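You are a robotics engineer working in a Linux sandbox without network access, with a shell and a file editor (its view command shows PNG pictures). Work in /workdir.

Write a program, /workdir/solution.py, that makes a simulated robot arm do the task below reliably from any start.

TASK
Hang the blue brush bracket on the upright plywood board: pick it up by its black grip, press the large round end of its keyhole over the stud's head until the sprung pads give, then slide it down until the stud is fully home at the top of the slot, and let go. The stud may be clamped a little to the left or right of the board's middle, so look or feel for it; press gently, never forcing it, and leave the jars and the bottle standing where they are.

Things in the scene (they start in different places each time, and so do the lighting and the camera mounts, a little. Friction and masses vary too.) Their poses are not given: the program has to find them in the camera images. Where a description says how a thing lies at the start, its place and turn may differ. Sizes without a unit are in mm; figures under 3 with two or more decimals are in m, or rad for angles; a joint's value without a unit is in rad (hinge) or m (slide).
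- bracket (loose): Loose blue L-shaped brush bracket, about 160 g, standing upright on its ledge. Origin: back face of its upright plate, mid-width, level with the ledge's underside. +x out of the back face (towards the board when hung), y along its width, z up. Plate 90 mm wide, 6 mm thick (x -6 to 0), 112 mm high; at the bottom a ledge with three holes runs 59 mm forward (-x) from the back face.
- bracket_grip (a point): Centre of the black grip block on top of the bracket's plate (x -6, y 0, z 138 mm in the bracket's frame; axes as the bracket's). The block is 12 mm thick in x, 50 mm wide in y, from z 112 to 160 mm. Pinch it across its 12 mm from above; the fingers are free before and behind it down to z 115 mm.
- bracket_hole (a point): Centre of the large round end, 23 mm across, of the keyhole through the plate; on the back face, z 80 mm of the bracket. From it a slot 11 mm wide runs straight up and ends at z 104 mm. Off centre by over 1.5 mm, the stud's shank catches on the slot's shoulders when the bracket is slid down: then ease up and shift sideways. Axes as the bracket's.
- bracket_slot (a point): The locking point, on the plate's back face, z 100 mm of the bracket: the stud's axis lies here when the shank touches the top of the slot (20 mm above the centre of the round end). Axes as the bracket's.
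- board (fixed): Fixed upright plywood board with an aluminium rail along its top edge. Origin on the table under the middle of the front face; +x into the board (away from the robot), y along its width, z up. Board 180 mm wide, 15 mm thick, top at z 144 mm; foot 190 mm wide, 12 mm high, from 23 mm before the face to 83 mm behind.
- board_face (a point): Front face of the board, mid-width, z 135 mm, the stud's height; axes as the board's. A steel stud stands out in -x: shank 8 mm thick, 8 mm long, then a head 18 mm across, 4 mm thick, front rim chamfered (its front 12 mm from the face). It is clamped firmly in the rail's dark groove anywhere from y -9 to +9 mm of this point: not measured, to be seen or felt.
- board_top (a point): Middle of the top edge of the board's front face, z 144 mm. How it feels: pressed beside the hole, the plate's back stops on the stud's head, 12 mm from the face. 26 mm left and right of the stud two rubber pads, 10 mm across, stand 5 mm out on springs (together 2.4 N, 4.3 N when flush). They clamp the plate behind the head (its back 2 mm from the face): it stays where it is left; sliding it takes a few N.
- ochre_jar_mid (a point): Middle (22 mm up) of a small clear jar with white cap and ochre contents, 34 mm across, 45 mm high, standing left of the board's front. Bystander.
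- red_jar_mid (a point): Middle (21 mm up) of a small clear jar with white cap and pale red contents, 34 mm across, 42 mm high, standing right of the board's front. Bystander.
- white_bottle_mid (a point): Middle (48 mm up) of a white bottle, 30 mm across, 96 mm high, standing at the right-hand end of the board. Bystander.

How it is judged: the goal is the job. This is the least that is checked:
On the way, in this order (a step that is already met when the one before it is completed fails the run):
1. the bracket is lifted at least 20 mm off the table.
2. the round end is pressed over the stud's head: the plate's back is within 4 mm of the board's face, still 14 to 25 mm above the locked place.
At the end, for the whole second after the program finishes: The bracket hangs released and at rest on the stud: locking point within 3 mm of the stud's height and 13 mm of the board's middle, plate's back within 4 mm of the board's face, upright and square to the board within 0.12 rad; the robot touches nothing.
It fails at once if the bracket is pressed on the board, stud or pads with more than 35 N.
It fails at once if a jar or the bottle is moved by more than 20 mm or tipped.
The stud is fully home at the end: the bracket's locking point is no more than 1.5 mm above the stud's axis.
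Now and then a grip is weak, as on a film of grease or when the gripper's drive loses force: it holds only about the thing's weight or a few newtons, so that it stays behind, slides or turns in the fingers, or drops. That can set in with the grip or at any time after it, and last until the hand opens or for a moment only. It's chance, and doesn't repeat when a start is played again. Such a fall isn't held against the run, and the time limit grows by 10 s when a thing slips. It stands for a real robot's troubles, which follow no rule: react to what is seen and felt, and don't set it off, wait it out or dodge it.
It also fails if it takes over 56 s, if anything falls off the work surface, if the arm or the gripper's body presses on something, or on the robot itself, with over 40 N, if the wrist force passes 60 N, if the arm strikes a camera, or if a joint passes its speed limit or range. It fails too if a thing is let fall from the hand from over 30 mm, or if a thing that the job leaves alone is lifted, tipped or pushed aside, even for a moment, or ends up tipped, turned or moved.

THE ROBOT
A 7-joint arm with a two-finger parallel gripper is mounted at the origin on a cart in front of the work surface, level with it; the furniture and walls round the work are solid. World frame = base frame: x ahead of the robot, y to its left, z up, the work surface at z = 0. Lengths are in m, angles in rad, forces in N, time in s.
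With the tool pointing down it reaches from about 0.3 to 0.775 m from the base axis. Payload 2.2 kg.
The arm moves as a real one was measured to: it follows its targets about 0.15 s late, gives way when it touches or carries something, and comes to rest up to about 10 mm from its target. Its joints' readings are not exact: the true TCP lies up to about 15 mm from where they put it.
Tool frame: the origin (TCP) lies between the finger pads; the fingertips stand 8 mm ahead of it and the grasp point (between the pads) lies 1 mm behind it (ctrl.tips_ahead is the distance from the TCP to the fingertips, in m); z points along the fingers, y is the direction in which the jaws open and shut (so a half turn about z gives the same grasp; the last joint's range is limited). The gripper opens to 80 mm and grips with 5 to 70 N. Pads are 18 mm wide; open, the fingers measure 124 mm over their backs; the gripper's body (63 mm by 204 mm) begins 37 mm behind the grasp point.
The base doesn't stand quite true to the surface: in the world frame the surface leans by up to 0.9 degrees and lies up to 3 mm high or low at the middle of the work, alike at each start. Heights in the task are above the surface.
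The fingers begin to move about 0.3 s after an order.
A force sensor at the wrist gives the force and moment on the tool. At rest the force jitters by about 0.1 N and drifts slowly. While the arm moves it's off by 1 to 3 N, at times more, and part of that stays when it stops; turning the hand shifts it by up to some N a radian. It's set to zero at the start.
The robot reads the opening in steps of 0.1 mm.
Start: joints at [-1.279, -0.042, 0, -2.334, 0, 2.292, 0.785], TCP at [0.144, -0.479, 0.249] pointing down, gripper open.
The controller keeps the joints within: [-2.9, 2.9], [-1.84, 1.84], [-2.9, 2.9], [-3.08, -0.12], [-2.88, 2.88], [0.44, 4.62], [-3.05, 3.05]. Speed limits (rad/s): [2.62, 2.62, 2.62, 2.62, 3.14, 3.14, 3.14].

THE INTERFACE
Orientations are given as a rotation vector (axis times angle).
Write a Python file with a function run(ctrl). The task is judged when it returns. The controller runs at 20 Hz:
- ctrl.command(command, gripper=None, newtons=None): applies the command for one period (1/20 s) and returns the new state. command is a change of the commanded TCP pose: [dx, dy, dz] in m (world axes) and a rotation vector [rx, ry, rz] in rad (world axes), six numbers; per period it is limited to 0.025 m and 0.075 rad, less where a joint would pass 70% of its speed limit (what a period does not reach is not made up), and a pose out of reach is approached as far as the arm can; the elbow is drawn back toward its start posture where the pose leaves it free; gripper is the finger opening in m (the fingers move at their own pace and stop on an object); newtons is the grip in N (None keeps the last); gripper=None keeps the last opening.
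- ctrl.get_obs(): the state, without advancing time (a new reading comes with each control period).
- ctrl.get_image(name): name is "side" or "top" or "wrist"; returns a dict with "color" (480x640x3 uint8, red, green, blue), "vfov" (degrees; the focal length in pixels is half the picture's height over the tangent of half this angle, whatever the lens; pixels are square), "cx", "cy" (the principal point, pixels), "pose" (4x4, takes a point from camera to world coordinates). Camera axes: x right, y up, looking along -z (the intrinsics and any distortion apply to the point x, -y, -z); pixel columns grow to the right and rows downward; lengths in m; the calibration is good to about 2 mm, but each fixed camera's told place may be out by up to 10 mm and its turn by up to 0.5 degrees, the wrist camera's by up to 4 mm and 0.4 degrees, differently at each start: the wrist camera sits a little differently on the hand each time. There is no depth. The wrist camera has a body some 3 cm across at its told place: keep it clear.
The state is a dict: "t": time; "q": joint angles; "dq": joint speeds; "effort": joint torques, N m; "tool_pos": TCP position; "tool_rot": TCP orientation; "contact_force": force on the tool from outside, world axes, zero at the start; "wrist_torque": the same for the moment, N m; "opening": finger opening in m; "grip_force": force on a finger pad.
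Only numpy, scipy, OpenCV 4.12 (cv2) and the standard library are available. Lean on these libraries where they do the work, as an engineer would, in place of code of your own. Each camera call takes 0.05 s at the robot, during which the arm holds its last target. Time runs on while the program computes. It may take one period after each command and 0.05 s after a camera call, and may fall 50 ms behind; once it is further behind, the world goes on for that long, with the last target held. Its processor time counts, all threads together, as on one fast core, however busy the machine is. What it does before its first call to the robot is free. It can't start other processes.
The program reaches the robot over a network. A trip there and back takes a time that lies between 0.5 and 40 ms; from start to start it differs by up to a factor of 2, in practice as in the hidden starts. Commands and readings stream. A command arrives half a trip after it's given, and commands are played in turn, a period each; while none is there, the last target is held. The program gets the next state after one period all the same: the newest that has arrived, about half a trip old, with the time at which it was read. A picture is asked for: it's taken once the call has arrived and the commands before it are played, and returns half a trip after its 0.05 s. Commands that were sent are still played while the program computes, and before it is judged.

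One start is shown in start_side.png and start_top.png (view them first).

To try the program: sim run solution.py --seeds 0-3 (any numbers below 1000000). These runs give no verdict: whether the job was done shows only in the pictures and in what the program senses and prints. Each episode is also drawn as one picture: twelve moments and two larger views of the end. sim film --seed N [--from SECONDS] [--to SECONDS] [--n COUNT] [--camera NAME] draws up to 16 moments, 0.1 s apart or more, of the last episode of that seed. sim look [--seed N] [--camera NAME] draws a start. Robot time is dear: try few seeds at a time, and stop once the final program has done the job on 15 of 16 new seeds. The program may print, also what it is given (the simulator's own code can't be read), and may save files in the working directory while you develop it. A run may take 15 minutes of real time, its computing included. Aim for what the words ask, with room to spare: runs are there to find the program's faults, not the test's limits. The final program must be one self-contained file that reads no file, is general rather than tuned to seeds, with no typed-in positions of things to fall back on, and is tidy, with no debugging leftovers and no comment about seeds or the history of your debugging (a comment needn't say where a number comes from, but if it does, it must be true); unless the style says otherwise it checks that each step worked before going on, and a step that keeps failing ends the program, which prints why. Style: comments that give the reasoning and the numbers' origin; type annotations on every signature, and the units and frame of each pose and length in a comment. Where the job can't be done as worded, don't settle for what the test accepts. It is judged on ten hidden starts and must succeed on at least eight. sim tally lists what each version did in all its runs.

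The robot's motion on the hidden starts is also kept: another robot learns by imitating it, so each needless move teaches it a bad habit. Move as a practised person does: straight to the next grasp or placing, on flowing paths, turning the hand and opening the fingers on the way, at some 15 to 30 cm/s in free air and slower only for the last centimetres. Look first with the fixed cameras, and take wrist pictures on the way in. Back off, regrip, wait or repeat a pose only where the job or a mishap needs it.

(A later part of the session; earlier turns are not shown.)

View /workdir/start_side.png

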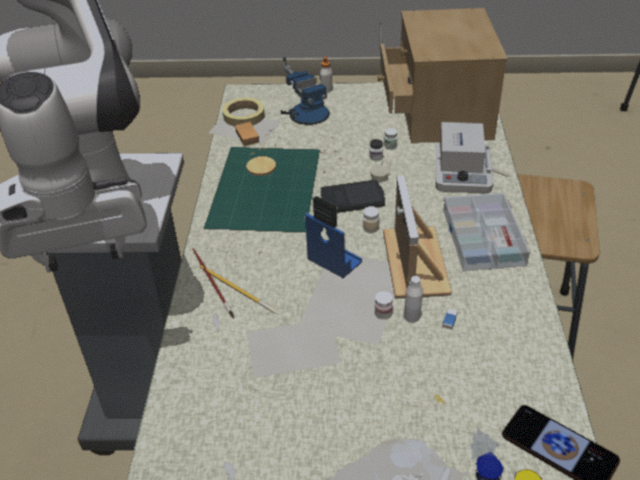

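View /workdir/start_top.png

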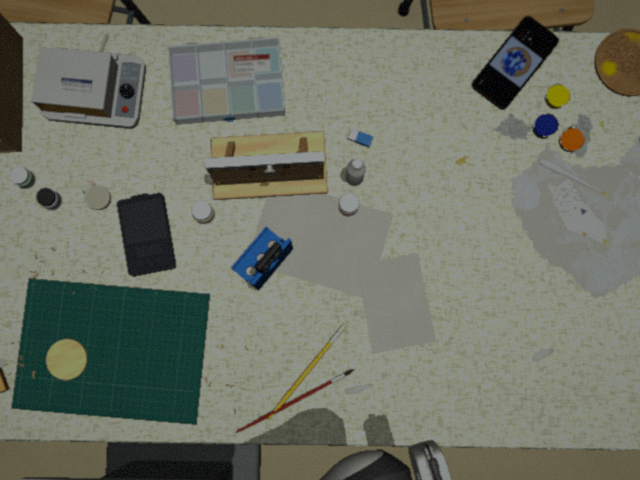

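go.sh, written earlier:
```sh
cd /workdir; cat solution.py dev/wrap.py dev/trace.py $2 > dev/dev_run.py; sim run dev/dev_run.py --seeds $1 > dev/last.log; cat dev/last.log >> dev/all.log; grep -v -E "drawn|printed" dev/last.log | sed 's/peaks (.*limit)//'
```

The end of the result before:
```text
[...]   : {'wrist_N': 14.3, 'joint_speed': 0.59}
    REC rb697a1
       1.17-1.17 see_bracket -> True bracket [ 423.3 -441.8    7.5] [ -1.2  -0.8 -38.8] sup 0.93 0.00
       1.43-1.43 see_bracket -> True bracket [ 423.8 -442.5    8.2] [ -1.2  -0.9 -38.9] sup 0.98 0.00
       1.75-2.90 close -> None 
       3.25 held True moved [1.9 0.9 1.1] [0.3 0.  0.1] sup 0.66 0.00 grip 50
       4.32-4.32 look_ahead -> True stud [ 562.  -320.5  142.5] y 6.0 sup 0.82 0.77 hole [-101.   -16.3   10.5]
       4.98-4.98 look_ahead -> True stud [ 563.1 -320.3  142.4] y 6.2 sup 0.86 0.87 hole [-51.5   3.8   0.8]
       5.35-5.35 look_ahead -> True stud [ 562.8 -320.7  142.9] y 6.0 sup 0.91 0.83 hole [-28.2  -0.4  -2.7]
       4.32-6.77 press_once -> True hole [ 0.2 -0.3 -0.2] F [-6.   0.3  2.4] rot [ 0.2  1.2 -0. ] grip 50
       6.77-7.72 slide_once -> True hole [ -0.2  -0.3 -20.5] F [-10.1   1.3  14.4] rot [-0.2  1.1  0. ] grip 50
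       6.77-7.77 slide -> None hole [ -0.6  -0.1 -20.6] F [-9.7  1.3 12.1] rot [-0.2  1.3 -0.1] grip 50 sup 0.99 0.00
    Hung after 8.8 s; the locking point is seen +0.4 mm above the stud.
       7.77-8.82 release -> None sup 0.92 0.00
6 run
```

```bash
cd /workdir && cat -n solution.py
```

```bash
cd /workdir && ls . dev; cat dev/go.sh dev/wrap.py dev/trace.py dev/hook_drop.py; sim tally | tail -30
```

```text
     1	"""Hang the blue brush bracket on the stud of the plywood board.
     2	
     3	The top camera finds the bracket and the board roughly. Its calibration and the joint readings are each out by more
     4	than the keyhole's 2.5 mm of play, so the wrist camera then measures the held bracket and the stud in the same
     5	pictures: the errors common to both cancel. Pressing on and sliding home are ended by the wrist force.
     6	
     7	Units are m, rad, N and s unless a name or a comment says mm or px. A pose is a 4x4 matrix that takes points from the
     8	thing's own frame (as the task defines it) to the world frame, unless another frame is named. "World" means the base
     9	frame as the joint readings give it. A twist or a pose change is a shift followed by a rotation vector, in world axes.
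    10	"""
    11	from __future__ import annotations
    12	
    13	import itertools
    14	from collections import deque
    15	from dataclasses import dataclass
    16	from typing import Any, Iterator, Sequence
    17	
    18	import cv2
    19	import numpy as np
    20	from numpy.linalg import inv, norm
    21	from scipy.ndimage import maximum_filter
    22	from scipy.optimize import least_squares
    23	from scipy.spatial import ConvexHull
    24	from scipy.spatial.transform import Rotation
    25	
    26	cv2.setNumThreads(1)  # processor time counts for all threads together
    27	
    28	Array = np.ndarray
    29	Vector = Sequence[float] | Array
    30	
    31	MM = 1e-3
    32	DT = 0.05  # control period, s
    33	UP = np.array([0.0, 0.0, 1.0])
    34	
    35	# Where the TCP pinches (m, bracket frame): the fingertips then stand at z 125 mm, 10 mm inside their free range, and
    36	# the gripper's body 11 mm above the block.
    37	GRIP = np.array([-6, 0, 133]) * MM
    38	HOLE = np.array([0, 0, 80]) * MM  # round end of the keyhole (m, bracket frame)
    39	SLOT = np.array([0, 0, 100]) * MM  # locking point (m, bracket frame)
    40	STUD = np.array([0, 0, 135]) * MM  # foot of a centred stud (m, board frame)
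    41	
    42	OPEN = 36 * MM  # leaves 12 mm each side of the block, about twice the wrist camera's and the arm's errors together
    43	SQUEEZE = 50.0  # N; pressing 52 mm below the 18 mm pads tries to prise them open
    44	WEAK = 20.0  # N; a pad force below this means that the grip has failed
    45	PRESS = 5.5  # N towards the board: a little over the 4.3 N of the sprung pads when flush
    46	
    47	
    48	class Mishap(Exception):
    49	    """A step went wrong in a way that another try may mend."""
    50	
    51	
    52	class Stuck(Exception):
    53	    """The job cannot go on."""
    54	
    55	
    56	# ------------------------------------------------------------------------------------------------------------ poses
    57	
    58	def pose(position: Vector = (0, 0, 0), turn: Vector = (0, 0, 0)) -> Array:
    59	    """Pose from a position (m) and a rotation vector (rad)."""
    60	    result = np.eye(4)
    61	    result[:3, :3] = cv2.Rodrigues(np.array(turn, float))[0]
    62	    result[:3, 3] = position
    63	    return result
    64	
    65	
    66	def apply(frame: Array, points: Vector) -> Array:
    67	    """Points (m) given in `frame`, in the frame that `frame` is given in."""
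    68	    return np.asarray(points) @ frame[:3, :3].T + frame[:3, 3]
    69	
    70	
    71	def difference(goal: Array, start: Array) -> Array:
    72	    """The pose change (m, rad) that leads from `start` to `goal`."""
    73	    return np.r_[goal[:3, 3] - start[:3, 3], Rotation.from_matrix(goal[:3, :3] @ start[:3, :3].T).as_rotvec()]
    74	
    75	
    76	def moved(frame: Array, shift: Vector, turn: Vector = (0, 0, 0)) -> Array:
    77	    """`frame` shifted (m) and turned about its own origin (rad), both in world axes."""
    78	    result = frame.copy()
    79	    result[:3, :3] = pose(turn=turn)[:3, :3] @ frame[:3, :3]
    80	    result[:3, 3] += shift
    81	    return result
    82	
    83	
    84	def yaw_of(frame: Array) -> float:
    85	    """Heading of the frame's x axis (rad, world)."""
    86	    return float(np.arctan2(frame[1, 0], frame[0, 0]))
    87	
    88	
    89	def wrap(angle: float) -> float:
    90	    """The same angle within -pi to pi."""
    91	    return (angle + np.pi) % (2 * np.pi) - np.pi
    92	
    93	
    94	def capped(vector: Array, limit: float) -> Array:
    95	    """`vector`, shortened to `limit` if it is longer."""
    96	    return vector * min(1.0, limit / (norm(vector) + 1e-12))
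    97	
    98	
    99	# ----------------------------------------------------------------------------------------------------------- shapes
   100	
   101	BLUE, BLACK, WOOD, METAL, OTHER = range(5)
   102	RING = Rotation.from_euler("z", np.arange(0, 360, 22.5)[:, None], degrees=True).apply([1, 0, 0])  # unit circle
   103	
   104	
   105	class Solid:
   106	    """A convex part of a thing. `trust` weighs its edges in a fit; a part that `slides` moves with the stud."""
   107	
   108	    def __init__(self, corners_mm: Array, material: int, trust: float = 1.0, slides: bool = False) -> None:
   109	        self.corners = corners_mm * MM  # m, the thing's frame
   110	        self.material, self.trust, self.slides = material, trust, slides
   111	        self.planes = np.unique(ConvexHull(self.corners).equations.round(7), axis=0)
   112	
   113	
   114	def box(x: Vector, y: Vector, z: Vector, bevel: float = 0.0) -> Array:
   115	    """Corners (mm) of a box with these extents (mm) and bevelled edges."""
   116	    corners = np.array(list(itertools.product(x, y, z)), float)
   117	    inward = -bevel * np.sign(corners - corners.mean(0))
   118	    return np.unique(np.vstack([corners + inward * (1 - axis) for axis in np.eye(3)]), axis=0)
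   119	
   120	
   121	def rod(y: float, rings: Sequence[tuple[float, float]]) -> Array:
   122	    """Corners (mm, board frame) of a round part at the stud's height, from its (x, radius) sections in mm."""
   123	    return np.vstack([[x, y, STUD[2] / MM] + radius * RING[:, ::-1] for x, radius in rings])
   124	
   125	
   126	# Sizes in mm are the task's. Those it does not give (ledge thickness and holes, lip, gussets, rail height, bevels) and
   127	# the small allowances for rounded edges were measured by fitting these outlines to wrist pictures.
   128	BRACKET = [
   129	    Solid(box((-59, 0), (-45, 45), (0, 5.5)), BLUE),  # ledge
   130	    Solid(box((-6, 0), (-45, 45), (0, 112)), BLUE),  # plate
   131	    Solid(box((-59, -56), (-45, 45), (0, 11)), BLUE),  # lip
   132	    Solid(box((-24, 0), (42.5, 45), (0, 34)), BLUE),  # gussets
   133	    Solid(box((-24, 0), (-45, -42.5), (0, 34)), BLUE),
   134	    Solid(box((-12, 0), (-24.8, 24.8), (112, 160), 2.2), BLACK),  # grip
   135	]
   136	LEDGE_HOLES = np.array([[-31, y, 0] for y in (-28, 0, 28)]) * MM  # m, bracket frame
   137	LEDGE_HOLE_RADIUS, LEDGE_THICKNESS = 7.6 * MM, 5.5 * MM
   138	RAIL = Solid(box((0.3, 14.6), (-90, 90), (126, 144), 0.6), METAL)
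   139	BARE_BOARD = [
   140	    Solid(box((-21.5, 82), (-94.3, 94.3), (0, 12), 1.2), WOOD, trust=0.6),  # foot; shadows blur its edges
   141	    Solid(box((0, 15), (-90, 90), (12, 126)), WOOD, trust=0.6),
   142	    RAIL,
   143	]
   144	BOARD = BARE_BOARD + [
   145	    Solid(rod(0, [(0, 4), (-8, 4)]), METAL, slides=True),  # shank
   146	    Solid(rod(0, [(-8, 9), (-10.5, 9), (-12, 7.5)]), METAL, slides=True),  # head
   147	    Solid(rod(26, [(0, 5), (-5, 5)]), BLACK, slides=True),  # pads
   148	    Solid(rod(-26, [(0, 5), (-5, 5)]), BLACK, slides=True),
   149	]
   150	
   151	
   152	def resting(turn: Vector) -> Array:
   153	    """Pose of the bracket turned so (rad), with its lowest corner at height 0."""
   154	    frame = pose(turn=turn)
   155	    return moved(frame, -UP * min(apply(frame, solid.corners)[:, 2].min() for solid in BRACKET))
   156	
   157	
   158	# How a dropped bracket can end up: upright, leaning back, on its back, on its lip and grip, or on either side.
   159	RESTING = [resting(turn) for turn in [(0, 0, 0), (0, 0.3, 0), (0, np.pi / 2, 0),
   160	                                      (0, -np.pi / 2 - np.arctan2(59 - 12, 160 - 11), 0),
   161	                                      (np.pi / 2, 0, 0), (-np.pi / 2, 0, 0)]]
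   162	
   163	
   164	def headings(frames: Sequence[Array], degrees: Sequence[int]) -> list[Array]:
   165	    """Each of the poses turned about the world's vertical by each of the angles."""
   166	    return [pose(turn=np.radians(angle) * UP) @ frame for frame in frames for angle in degrees]
   167	
   168	
   169	# ----------------------------------------------------------------------------------------------------------- vision
   170	
   171	COARSE = 2  # pictures are shrunk by this for the coarse search
   172	GAMMA = 2.2  # of the pictures' grey values
   173	
   174	
   175	def blueness(rgb: Array) -> Array:
   176	    """A colour ratio that ignores shadow: 0.1 or more on the bracket, 0 or less on what lies round it."""
   177	    red, green, blue = rgb[..., 0], rgb[..., 1], rgb[..., 2]
   178	    return (blue - np.maximum(red, green)) / (red + green + blue + 30)
   179	
   180	
   181	def woodness(rgb: Array) -> Array:
   182	    """A colour ratio that ignores shadow: about 0.1 higher on plywood than on metal or the table."""
   183	    red, green, blue = rgb[..., 0], rgb[..., 1], rgb[..., 2]
   184	    return (red - blue) / (red + green + blue + 30)
   185	
   186	
   187	class View:
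   188	    """A picture with its pinhole camera (x right, y down, z ahead) and a mask of the pixels not to be used."""
   189	
   190	    def __init__(self, image: dict[str, Any]) -> None:
   191	        self.rgb = image["color"].astype(np.float32)
   192	        self.focal = self.rgb.shape[0] / 2 / np.tan(np.radians(image["vfov"]) / 2)  # px
   193	        self.centre = np.array([image["cx"], image["cy"]]) - 0.5  # px, counted from the first pixel's middle
   194	        self.pose = image["pose"] @ np.diag([1.0, -1.0, -1.0, 1.0])
   195	        self.from_world = inv(self.pose)
   196	        self.hidden = np.zeros(self.rgb.shape[:2], np.uint8)
   197	
   198	    def pixels(self, points: Array) -> Array:
   199	        """Where points (m, camera frame) appear (px)."""
   200	        return points[..., :2] / np.maximum(points[..., 2:], 0.02) * self.focal + self.centre
   201	
   202	    def rays(self, pixels: Array) -> Array:
   203	        """Directions of unit depth (camera frame) through pixels."""
   204	        return np.concatenate([(pixels - self.centre) / self.focal, np.ones_like(pixels[..., :1])], -1)
   205	
   206	    def on_level(self, pixel: Array, height: float) -> Array:
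   207	        """The point (m, world) at `height` (m) that is seen at a pixel."""
   208	        ray = self.pose[:3, :3] @ self.rays(pixel)
   209	        return self.pose[:3, 3] + ray * (height - self.pose[2, 3]) / ray[2]
   210	
   211	    def hull(self, frame: Array, corners: Array) -> Array:
   212	        """Outline (px) of a convex part with these corners (m, in `frame`)."""
   213	        return cv2.convexHull(self.pixels(apply(self.from_world @ frame, corners)).astype(np.float32))[:, 0]
   214	
   215	    def hide(self, frame: Array, corners: Array, margin: int) -> None:
   216	        """Leave out of later fits what a convex part (m, in `frame`) covers, and `margin` px round it."""
   217	        hull = self.hull(frame, corners).astype(np.int32)
   218	        cv2.fillConvexPoly(self.hidden, hull, 1)
   219	        cv2.polylines(self.hidden, [hull], True, 1, 2 * margin)
   220	
   221	    def likeness(self, material: int) -> Array:
   222	        """A shrunk map, 0 to 1, of how much each pixel looks like BLUE or WOOD."""
   223	        rgb = cv2.resize(self.rgb, None, fx=1 / COARSE, fy=1 / COARSE, interpolation=cv2.INTER_AREA)
   224	        if material == BLUE:
   225	            return np.clip((blueness(rgb) - 0.02) / 0.08, 0, 1)
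   226	        tint = woodness(rgb)  # the lighting tints the table too, so wood is judged against the median
   227	        return np.clip((tint - np.median(tint[::3, ::3])) / 0.07, 0, 1)
   228	
   229	
   230	def match(view: View, seen: Array, solids: list[Solid], frame: Array, reach: int) -> tuple[float, Array]:
   231	    """Shift a pose level, by up to `reach` px, until the silhouette best covers `seen`; also gives the correlation."""
   232	    layers = [(view.hull(frame, solid.corners), solid.material == solids[0].material) for solid in solids]
   233	    if solids is BRACKET:  # without its holes, the bracket looks from above much as it does after a half turn
   234	        layers[1:1] = [(view.hull(frame, hole + 0.9 * LEDGE_HOLE_RADIUS * RING), False) for hole in LEDGE_HOLES]
   235	    layers = [((hull + 0.5) / COARSE - 0.5, coloured) for hull, coloured in layers]
   236	    extent = np.vstack([hull for hull, _ in layers])
   237	    low = np.maximum(np.floor(extent.min(0)) - 4, 0)
   238	    high = np.minimum(np.ceil(extent.max(0)) + 4, np.array(seen.shape[::-1]) - 1)
   239	    if (high - low < 12).any():
   240	        return 0.0, frame
   241	    size, margin = (high - low + 1).astype(int), reach // COARSE
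   242	    drawn = np.zeros(size[::-1], np.uint8)
   243	    for hull, coloured in layers:
   244	        cv2.fillConvexPoly(drawn, ((hull - low) * 16).astype(np.int32), int(coloured), shift=4)
   245	    window = cv2.getRectSubPix(seen, tuple(size + 2 * margin), tuple((low + high) / 2))
   246	    _, score, _, corner = cv2.minMaxLoc(cv2.matchTemplate(window, drawn.astype(np.float32), cv2.TM_CCOEFF_NORMED))
   247	    middle, level = (low + high) / 2 * COARSE, apply(frame, solids[0].corners)[:, 2].mean() + 0.03
   248	    shift = view.on_level(middle + (np.array(corner) - margin) * COARSE, level) - view.on_level(middle, level)
   249	    return score, moved(frame, shift)
   250	
   251	
   252	def recentre(view: View, solids: list[Solid], frame: Array, reach: int) -> Array:
   253	    """Bring a pose that is out by up to `reach` px near enough for the edge fit."""
   254	    return match(view, view.likeness(solids[0].material), solids, frame, reach)[1]
   255	
   256	
   257	def first_hit(solids: list[Solid], eye: Array, rays: Array, stud_y: float) -> tuple[Array, Array]:
   258	    """For rays from `eye` (m, the thing's frame): the first solid met (len(solids) for none) and its depth (m)."""
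   259	    depth = np.full((len(solids) + 1, len(rays)), np.inf)
   260	    depth[-1] = 1e3
   261	    for index, solid in enumerate(solids):
   262	        gap = solid.planes[:, :3] @ (eye - [0, stud_y * solid.slides, 0]) + solid.planes[:, 3]
   263	        rate = solid.planes[:, :3] @ rays.T + 1e-12
   264	        crossing = -gap[:, None] / rate
   265	        enter = np.where(rate < 0, crossing, 0).max(0)
   266	        leave = np.where(rate > 0, crossing, np.inf).min(0)
   267	        depth[index] = np.where(enter < leave, enter, np.inf)
   268	    return depth.argmin(0), depth.min(0)
   269	
   270	
< truncated lines 271-801 >
...01	
   802	    def press_once(self) -> bool:
   803	        """Advance along the stud's axis until something stops the plate; true if that is the board."""
   804	        arm = self.arm
   805	        looks = [-0.055, -0.029]  # m from the face; any nearer, and the grip block hides the stud
   806	        for _ in arm.periods(6, "press the keyhole over the stud"):
   807	            at = self.keyhole()
   808	            if at[0] < -4 * MM:  # past this the pads help to hold the plate, and it is best to go on
   809	                self.feel_grip()
   810	            if looks and at[0] > looks[0]:
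   811	                self.look_ahead(False)
   812	                looks = [due for due in looks if due > at[0]]
   813	            if at[0] < -16 * MM:  # still 4 mm short of the head
   814	                self.tare = np.mean(arm.forces, axis=0)
   815	            force, normal = self.felt(), self.board[:3, 0]
   816	            limit = PRESS + 2.5 * (-9 * MM < at[0] < -2 * MM)  # allow for rubbing while the head is in the hole
   817	            if at[0] >= -16 * MM and -force[0] > limit:
   818	                return at[0] > -5 * MM
   819	            # It never reverses, which would take the joints through their friction; it slows if out of line.
   820	            standoff = -self.keyhole(arm.aim @ self.held)[0]
   821	            speed = np.clip(2.5 * (standoff - 10 * MM), 0.025, 0.12)
   822	            if at[0] < -13 * MM:
   823	                allowed = 1 * MM + 0.25 * max(-at[0] - 18 * MM, 0.0)
   824	                speed *= np.clip(2 - norm(at[1:]) / allowed, 0.2 if at[0] < -16 * MM else 0.0, 1.0)
   825	            if at[0] < -6 * MM:
   826	                twist = arm.pursuit(self.hanging(standoff), 0.1) + np.r_[normal * speed, 0, 0, 0]
   827	                arm.steer(twist, ALL_AXES - np.outer(normal, normal))
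   828	            else:
   829	                self.comply([speed, 0.002 * force[1], 0.002 * force[2]])
   830	        return False
   831	
   832	    def press(self) -> None:
   833	        """Press the round end over the head; if the plate stops on it, look again, then feel round in 2 mm steps."""
   834	        for y, z in [(0, 0), (0, 0), (0, 2), (0, -2), (2, 0), (-2, 0)]:
   835	            self.offset = np.array([0, y, z]) * MM
   836	            if self.press_once():
   837	                return
   838	            print("The plate stopped on the stud's head: easing off.")
   839	            self.arm.relax()
   840	            for _ in self.arm.periods(2, "ease off the stud"):
   841	                if self.keyhole()[0] < -22 * MM:
   842	                    break
   843	                self.arm.toward(self.hanging(26 * MM), 0.08)
   844	        raise Mishap("the keyhole would not go over the stud's head")
   845	
   846	    def slide_once(self) -> bool:
   847	        """Slide down, kept against the pads; true if a firm stop ends it."""
   848	        for _ in self.arm.periods(3, "slide the bracket down"):
   849	            depth, force = -self.keyhole()[2], self.felt()
   850	            # Sliding takes about 4 N. Short of the slot's 20 mm it takes more to count as a stop.
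   851	            if force[2] > (7.5 if depth > 17 * MM else 13):
   852	                return True
   853	            if depth > 36 * MM:  # even slipping fingers would by now have brought the palm down on the block
   854	                break
   855	            self.comply([0.003 * (force[0] + PRESS), 0.002 * force[1], -0.03])
   856	        return False
   857	
   858	    def slide(self) -> None:
   859	        """Slide the stud home; if the shank catches on a shoulder, ease up and shift sideways."""
   860	        arm, side = self.arm, 0.0
   861	        for shift in (2 * MM, -4 * MM, 6 * MM, -8 * MM, 0.0):
   862	            stopped = self.slide_once()
   863	            # The shoulder is round, so it pushes the plate towards the side on which the shank would enter.
   864	            side = side or np.copysign(1.0, self.felt()[1] - self.keyhole()[1] / MM)
   865	            arm.relax()
   866	            firm = self.see_held(*self.wrist_view()) and arm.state["grip_force"] > WEAK
   867	            # The only other stop, the shoulder, comes within the first 10 mm.
   868	            if stopped and -24 * MM < self.keyhole()[2] < -17 * MM:
   869	                return
   870	            if not (stopped and firm):
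   871	                raise Mishap("the fingers slid on the grip before the stud was home")
   872	            print("The shank caught on a shoulder of the slot: easing up.")
   873	            for period in range(14):  # 4 mm up, then across
   874	                velocity = [0.0, 4 * MM / (6 * DT)] if period < 6 else [side * shift / (8 * DT), 0.0]
   875	                self.comply([0.003 * (self.felt()[0] + PRESS), *velocity])
   876	        raise Mishap("the shank would not enter the slot")
   877	
   878	    def release(self) -> None:
   879	        """Let go, rise clear, and see that the bracket hangs at the top of its slot."""
   880	        arm = self.arm
   881	        arm.open()
   882	        arm.glide(moved(arm.tool, 0.06 * UP), 2 * MM, 0.2)
   883	        self.bracket = self.stud() @ pose([-2 * MM, 0, 0] - SLOT)
   884	        view, _ = self.wrist_view()
   885	        found = self.fit_bracket(view, self.bracket, [2 * MM, 3 * MM, 3 * MM, 0.03, 0.01, 0.01], (6, 3, 2))
   886	        above = apply(inv(self.stud()) @ found.pose, SLOT)[2]
   887	        # Height is along this picture's line of sight, so it only confirms roughly what the firm stop has shown.
   888	        if found.support < 0.4 or abs(above) > 4 * MM:
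   889	            raise Mishap("the bracket does not hang at the top of its slot")
   890	        print(f"Hung after {arm.state['t']:.1f} s; the locking point is seen {above / MM:+.1f} mm above the stud.")
   891	
   892	    # ---- mending mishaps
   893	
   894	    def lower(self, goal: Array) -> None:
   895	        """Go down to a tool pose, or until the tool meets something."""
   896	        arm = self.arm
   897	        self.tare = np.mean(arm.forces, axis=0)
   898	        for _ in arm.periods(4, "come down"):
   899	            left = arm.tool[2, 3] - goal[2, 3]  # m
   900	            if left < 1 * MM or self.felt()[2] > 5:
   901	                break
   902	            arm.toward(goal, np.clip(3 * left, 0.03, 0.15))
   903	        arm.relax()
   904	
   905	    def put_down(self) -> None:
   906	        """Stand the held bracket where it stood, or between the jars before the board if that is nearer."""
   907	        arm = self.arm
   908	        now = arm.tool @ self.held
   909	        turned = wrap(yaw_of(now) - yaw_of(self.board))
   910	        back = 0.05 + 0.055 * min(abs(turned), 1.0)  # m from the face to the grip: keeps the ledge off the foot
   911	        spots = [self.board @ pose((-back, 0, 0), turned * UP) @ pose(-GRIP * [1, 1, 0])]
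   912	        if not self.hooked(self.bracket):
   913	            spots.append(self.bracket)
   914	        self.bracket = min(spots, key=lambda spot: norm(difference(spot, now)[:2]))
   915	        goal = moved(self.bracket @ inv(self.held), -2 * MM * UP)
   916	        if norm(difference(self.bracket, now)[:2]) > 10 * MM:
   917	            self.tare = arm.force
   918	            above = moved(goal, UP * (now[2, 3] - self.bracket[2, 3] + 2 * MM))
   919	            while arm.away(above) > 6 * MM and self.holding():
   920	                if self.felt()[0] > 8 and self.keyhole()[0] > -15 * MM:  # the head holds the plate back
   921	                    arm.relax()
   922	                    self.bracket = arm.tool @ self.held
   923	                    return
   924	                arm.toward(above, 0.03 if self.keyhole()[0] > -15 * MM and abs(turned) < 0.3 else 0.15)
   925	        if self.holding():
   926	            self.lower(goal)
   927	
   928	    def find_again(self) -> None:
   929	        """Rise, and seek the bracket below with the wrist camera until two pictures agree that it lies still."""
   930	        arm = self.arm
   931	        arm.focus = np.eye(4)
   932	        level = moved(pose(turn=(np.pi, 0, 0)), arm.tool[:3, 3], yaw_of(arm.tool) * UP)
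   933	        lookout = moved(level, UP * (0.27 - level[2, 3]))  # the camera then sees some 0.3 m all round
   934	        arm.glide(moved(arm.tool, UP * max(0.24 - level[2, 3], 0.0)), 0.015, 0.2)
   935	        arm.glide(lookout, 2 * MM, 0.2)
   936	        attitudes = [moved(frame, self.board[2, 3] * UP) for frame in headings(RESTING, range(0, 360, 15))]
   937	        spread = [10 * MM] * 3 + [0.15] * 3
   938	        for attempt in range(4):
   939	            view, _ = self.wrist_view()
   940	            found = search(view, BRACKET, attitudes, 0.08, spread, 14)
   941	            if found is not None:
   942	                found = fit(self.wrist_view()[0], BRACKET, found.pose, spread, (10, 4, 2))
   943	                if found.support > 0.6:
   944	                    self.bracket = found.pose
   945	                    return
   946	            # Perhaps it is cut off or behind the fingers: bring the largest blue patch under the camera.
   947	            seen = cv2.blur(view.likeness(BLUE), (41, 41))
   948	            place = view.on_level(np.array(cv2.minMaxLoc(seen)[3]) * COARSE, 0.03)
   949	            shift = (place - view.on_level(view.centre - [0, 40], 0.03)) * [1, 1, 0]
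   950	            lookout = moved(lookout, capped(shift, 0.12))
   951	            arm.glide(lookout, 2 * MM, 0.2)
   952	        raise Stuck("the bracket is nowhere to be seen")
   953	
   954	    def stand_up(self) -> None:
   955	        """Right a fallen bracket as one lifts a lid: pinch the grip lightly, as a hinge, and swing it over the heel."""
   956	        arm = self.arm
   957	        up = self.bracket[2, :3]  # the vertical, bracket frame
   958	        on_side = abs(up[1]) > abs(up[0])
   959	        heel = np.array([-30, -45 * np.sign(up[1]), 0] if on_side else [-59 * (up[0] > 0), 0, 0]) * MM
   960	        heel, pinch = apply(self.bracket, [heel, GRIP + 12 * MM * UP])  # m, world
   961	        axis = self.bracket[:3, 0 if on_side else 1]
   962	        yaws = np.arctan2(axis[1], axis[0]) + np.pi / 2 + np.pi * np.arange(-2, 3)
   963	        swings = [(swing, yaw) for yaw in yaws if (swing := arm.swing_to(yaw, pinch)) is not None]
   964	        swing, yaw = min(swings, key=lambda option: abs(option[0]))
   965	        goal = moved(pose(turn=(np.pi, 0, 0)), pinch, yaw * UP)
   966	
   967	        # The gripper's body (mm, tool frame) must keep out of the space of the board and the bottle (m, board frame).
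   968	        body = np.array(list(itertools.product((-32, 32), np.linspace(-102, 102, 7), [-38]))) * MM
   969	        body = apply(inv(self.board) @ goal, body)
   970	        if ((body > [-0.025, -0.17, 0.0]) & (body < [0.09, 0.10, 0.15])).all(1).any() or norm(pinch[:2]) > 0.76:
   971	            raise Stuck("the bracket has fallen where the hand cannot get at it")
   972	
   973	        width = OPEN if on_side else 0.075
   974	        arm.fingers = (width, WEAK)
   975	        arm.glide(moved(goal, UP * (0.22 - pinch[2])), 0.01, spin=swing)
   976	        arm.glide(moved(goal, 0.05 * UP), 0.005, 0.2)
   977	        self.lower(goal)
   978	        arm.fingers = (0.0, 6.0)
   979	        for _ in arm.periods(2, "pinch the fallen bracket"):
   980	            if arm.state["grip_force"] > 3 and arm.state["opening"] < width - 15 * MM:
   981	                break
   982	            arm.hold()
   983	        start = arm.tool
   984	        righting = Rotation.align_vectors(UP, self.bracket[:3, 2])[0].as_rotvec()
   985	        for share in np.linspace(0, 1, 12)[1:]:
   986	            place = heel + Rotation.from_rotvec(share * righting).apply(start[:3, 3] - heel)
   987	            arm.glide(moved(start, place - start[:3, 3]), 0.015 if share < 1 else 1 * MM, 0.15)
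   988	        for _ in RESPONSE:
   989	            arm.hold()
   990	        arm.open(width)
   991	
   992	    def recover(self, give_up: bool) -> None:
   993	        """After a mishap, end with a sound grip, or else with the hand open and the bracket upright and located."""
   994	        arm = self.arm
   995	        if self.keyhole()[0] > -16 * MM and norm(self.keyhole()[1:]) < 0.04:
   996	            arm.relax()
   997	        while norm(arm.velocity) > 1e-6:
   998	            arm.steer(np.zeros(6), NO_AXES)
   999	        if self.holding():
  1000	            seated = self.see_held(*self.wrist_view())
  1001	            if self.hooked(arm.tool @ self.held):
  1002	                self.bracket = arm.tool @ self.held
  1003	            elif seated and arm.state["grip_force"] > WEAK and not give_up:
  1004	                return
  1005	            else:
  1006	                self.put_down()
  1007	        arm.open()
  1008	        if give_up or self.see_bracket(False):
  1009	            return
  1010	        for _ in range(3):
  1011	            self.find_again()
  1012	            if self.bracket[2, 2] > np.cos(0.12):
  1013	                return
  1014	            print("The bracket has fallen over: standing it up.")
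  1015	            self.stand_up()
  1016	        raise Stuck("the bracket would not stand up")
  1017	
  1018	    def hang(self) -> None:
  1019	        """Do what remains of the job, from wherever the hand and the bracket are."""
  1020	        if not self.holding():
  1021	            error = difference(inv(self.bracket) @ self.arm.tool, self.grasp)  # bracket axes
  1022	            astride = abs(error[0]) < 8 * MM and norm(error[1:3]) < 0.03 and norm(error[3:]) < 0.3
  1023	            if not astride:
  1024	                if 0.0 < error[2] + 0.05 < 0.095 and norm(error[:2]) < 0.05:  # first lift the fingers off the block
  1025	                    self.arm.glide(moved(self.arm.tool, UP * (0.06 - error[2])), 0.01, 0.2)
  1026	                self.approach()
  1027	            self.close()
  1028	        if not self.hooked(self.arm.tool @ self.held):
  1029	            self.lift()
  1030	            self.carry()
  1031	            self.press()
  1032	        self.slide()
  1033	        self.release()
  1034	
  1035	
  1036	def run(ctrl: Any) -> None:
  1037	    """Hang the bracket, trying again after a mishap for as long as the 56 s allow."""
  1038	    try:
  1039	        job = Job(ctrl)
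  1040	        for tries_left in reversed(range(5)):
  1041	            try:
  1042	                job.hang()
  1043	                return
  1044	            except Mishap as mishap:
  1045	                print(f"Mishap at {job.arm.state['t']:.1f} s: {mishap}.")
  1046	                give_up = tries_left == 0 or job.arm.state["t"] > 44  # a clean try takes about 10 s
  1047	                job.recover(give_up)
  1048	                if give_up:
  1049	                    raise
  1050	    except (Mishap, Stuck) as reason:
  1051	        print(f"Giving up: {reason}.")
```

```text
.:
data
dev
m.png
m2.png
pics
solution.py
start_side.png
start_top.png
tops

dev:
all.log
arm_id.py
arm_id2.py
brief.sh
bundle.py
cap.py
dev_run.py
ev.py
ex1.py
fir.py
go.sh
hook_drop.py
last.log
lib0.py
show.py
solution_v1.py
t1.py
t2.py
t3.py
t4.py
t5.py
trace.py
tt.py
vis.py
wrap.py
cd /workdir; cat solution.py dev/wrap.py dev/trace.py $2 > dev/dev_run.py; sim run dev/dev_run.py --seeds $1 > dev/last.log; cat dev/last.log >> dev/all.log; grep -v -E "drawn|printed" dev/last.log | sed 's/peaks (.*limit)//'

import pickle as _pk, time as _tm, os as _os, traceback as _tb
np.set_printoptions(suppress=True,linewidth=200)
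_run=run;_fit=fit;_REC={'cmd':[],'img':[],'fit':[]}
def fit(view,solids,*a,**k):
    r=_fit(view,solids,*a,**k);_REC['fit'].append((len(_REC['img'])-1,view.pose,view.hidden.copy(),'bracket' if solids is BRACKET else 'board',a,k,dict(r.__dict__)));return r
class _P:
    def __init__(s,c): s.c=c;s.tips_ahead=c.tips_ahead;s.MotionError=c.MotionError;s.o=None
    def get_obs(s): return s.c.get_obs()
    def command(s,c,gripper=None,newtons=None):
        if '_HOOK' in globals(): gripper,newtons=_HOOK(s,gripper,newtons)
        o=s.o=s.c.command(c,gripper,newtons);_REC['cmd'].append((np.array(c),gripper,newtons,o));return o
    def get_image(s,n):
        d=s.c.get_image(n);_REC['img'].append((n,d,len(_REC['cmd'])));return d
def run(ctrl):
    name='r'+_os.urandom(3).hex();print('REC',name)
    try:_run(_P(ctrl))
    except Exception: print(_tb.format_exc()[-900:])
    finally:_pk.dump(_REC,open('/workdir/data/%s.pkl'%name,'wb'))

def _tr(name,after=None):
    f=getattr(Job,name)
    def g(s,*a,**k):
        t=s.arm.state['t'];r=f(s,*a,**k)
        print('   %.2f-%.2f %s -> %s'%(t,s.arm.state['t'],name,r),after(s) if after else '');return r
    setattr(Job,name,g)
_kh=lambda s:'hole %s F %s rot %s grip %.0f'%((s.keyhole()*1000).round(1),s.felt().round(1),np.degrees(difference(s.arm.tool@s.held,s.board)[3:]).round(1),s.arm.state['grip_force'])
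_sp=lambda s:'sup %.2f %.2f'%(_REC['fit'][-1][-1]['support'],_REC['fit'][-1][-1]['stud_support'])
_br=lambda s:'bracket %s %s '%((s.bracket[:3,3]*1000).round(1),np.degrees(Rotation.from_matrix(s.bracket[:3,:3]).as_euler('xyz')).round(1))+_sp(s)
_tr('see_bracket',_br);_tr('find_again',_br);_tr('close');_tr('put_down');_tr('stand_up')
_tr('look_ahead',lambda s:'stud %s y %.1f %s hole %s'%((s.stud()[:3,3]*1000).round(1),s.stud_y*1000,_sp(s),(s.keyhole()*1000).round(1)))
_tr('press_once',_kh);_tr('slide_once',_kh);_tr('slide',lambda s:_kh(s)+' '+_sp(s));_tr('release',_sp)
_sh=Job.see_held
def _see(s,v,t):
    h=s.held;r=_sh(s,v,t);c=difference(inv(h)@s.held@pose(GRIP),pose(GRIP))
    if not r or abs(c[2])>.002 or norm(c[3:])>.02 or _REC['fit'][-1][-1]['support']<.75: print('   %.2f held %s moved'%(s.arm.state['t'],r),(c[:3]*1000).round(1),np.degrees(c[3:]).round(1),_sp(s),'grip %.0f'%s.arm.state['grip_force'])
    return r
Job.see_held=_see

_H={'t0':None,'done':False,'d':float(np.random.default_rng().uniform(*(0.2,2.9)))}
def _HOOK(s,g,n):
    o=s.o
    if o is None or _H['done']: return g,n
    if _H['t0'] is None and o['grip_force']>25:_H['t0']=o['t'];print('INJECT drop after %.2f'%_H['d'])
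    if _H['t0'] is not None and o['t']>_H['t0']+_H['d']:
        if o['opening']>0.0128:_H['done']=True;return g,n
        return 0.0135,5.
    return g,n
version 1, dev/cap.py: 2 runs, on seeds 0-1; peak wrist force 0 N, highest fall 0 mm, largest shift of a thing to be left alone 0 mm
version 2, dev/cap.py: 14 runs, on seeds 2-15; peak wrist force 0 N, highest fall 0 mm, largest shift of a thing to be left alone 1 mm
version 3, dev/ex1.py: 1 runs, on seeds 3; peak wrist force 2 N, highest fall 0 mm, largest shift of a thing to be left alone 1 mm
version 4, dev/dev_run.py: 1 runs, on seeds 3; peak wrist force 15 N, highest fall 0 mm, largest shift of a thing to be left alone 1 mm
version 5, dev/dev_run.py: 3 runs, on seeds 0-2; peak wrist force 13 N, highest fall 0 mm, largest shift of a thing to be left alone 1 mm
version 6, dev/dev_run.py: 8 runs, on seeds 4-11; peak wrist force 25 N, highest fall 0 mm, largest shift of a thing to be left alone 1 mm
version 7, dev/dev_run.py: 4 runs, on seeds 4,6,12-13; peak wrist force 14 N, highest fall 0 mm, largest shift of a thing to be left alone 1 mm
version 8, dev/dev_run.py: 8 runs, on seeds 20-27; peak wrist force 4 N, highest fall 48 mm, largest shift of a thing to be left alone 138 mm
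version 9, dev/dev_run.py: 6 runs, on seeds 22,44,58,60,90,129; peak wrist force 14 N, highest fall 0 mm, largest shift of a thing to be left alone 1 mm
The program as it stands hasn't run.
```

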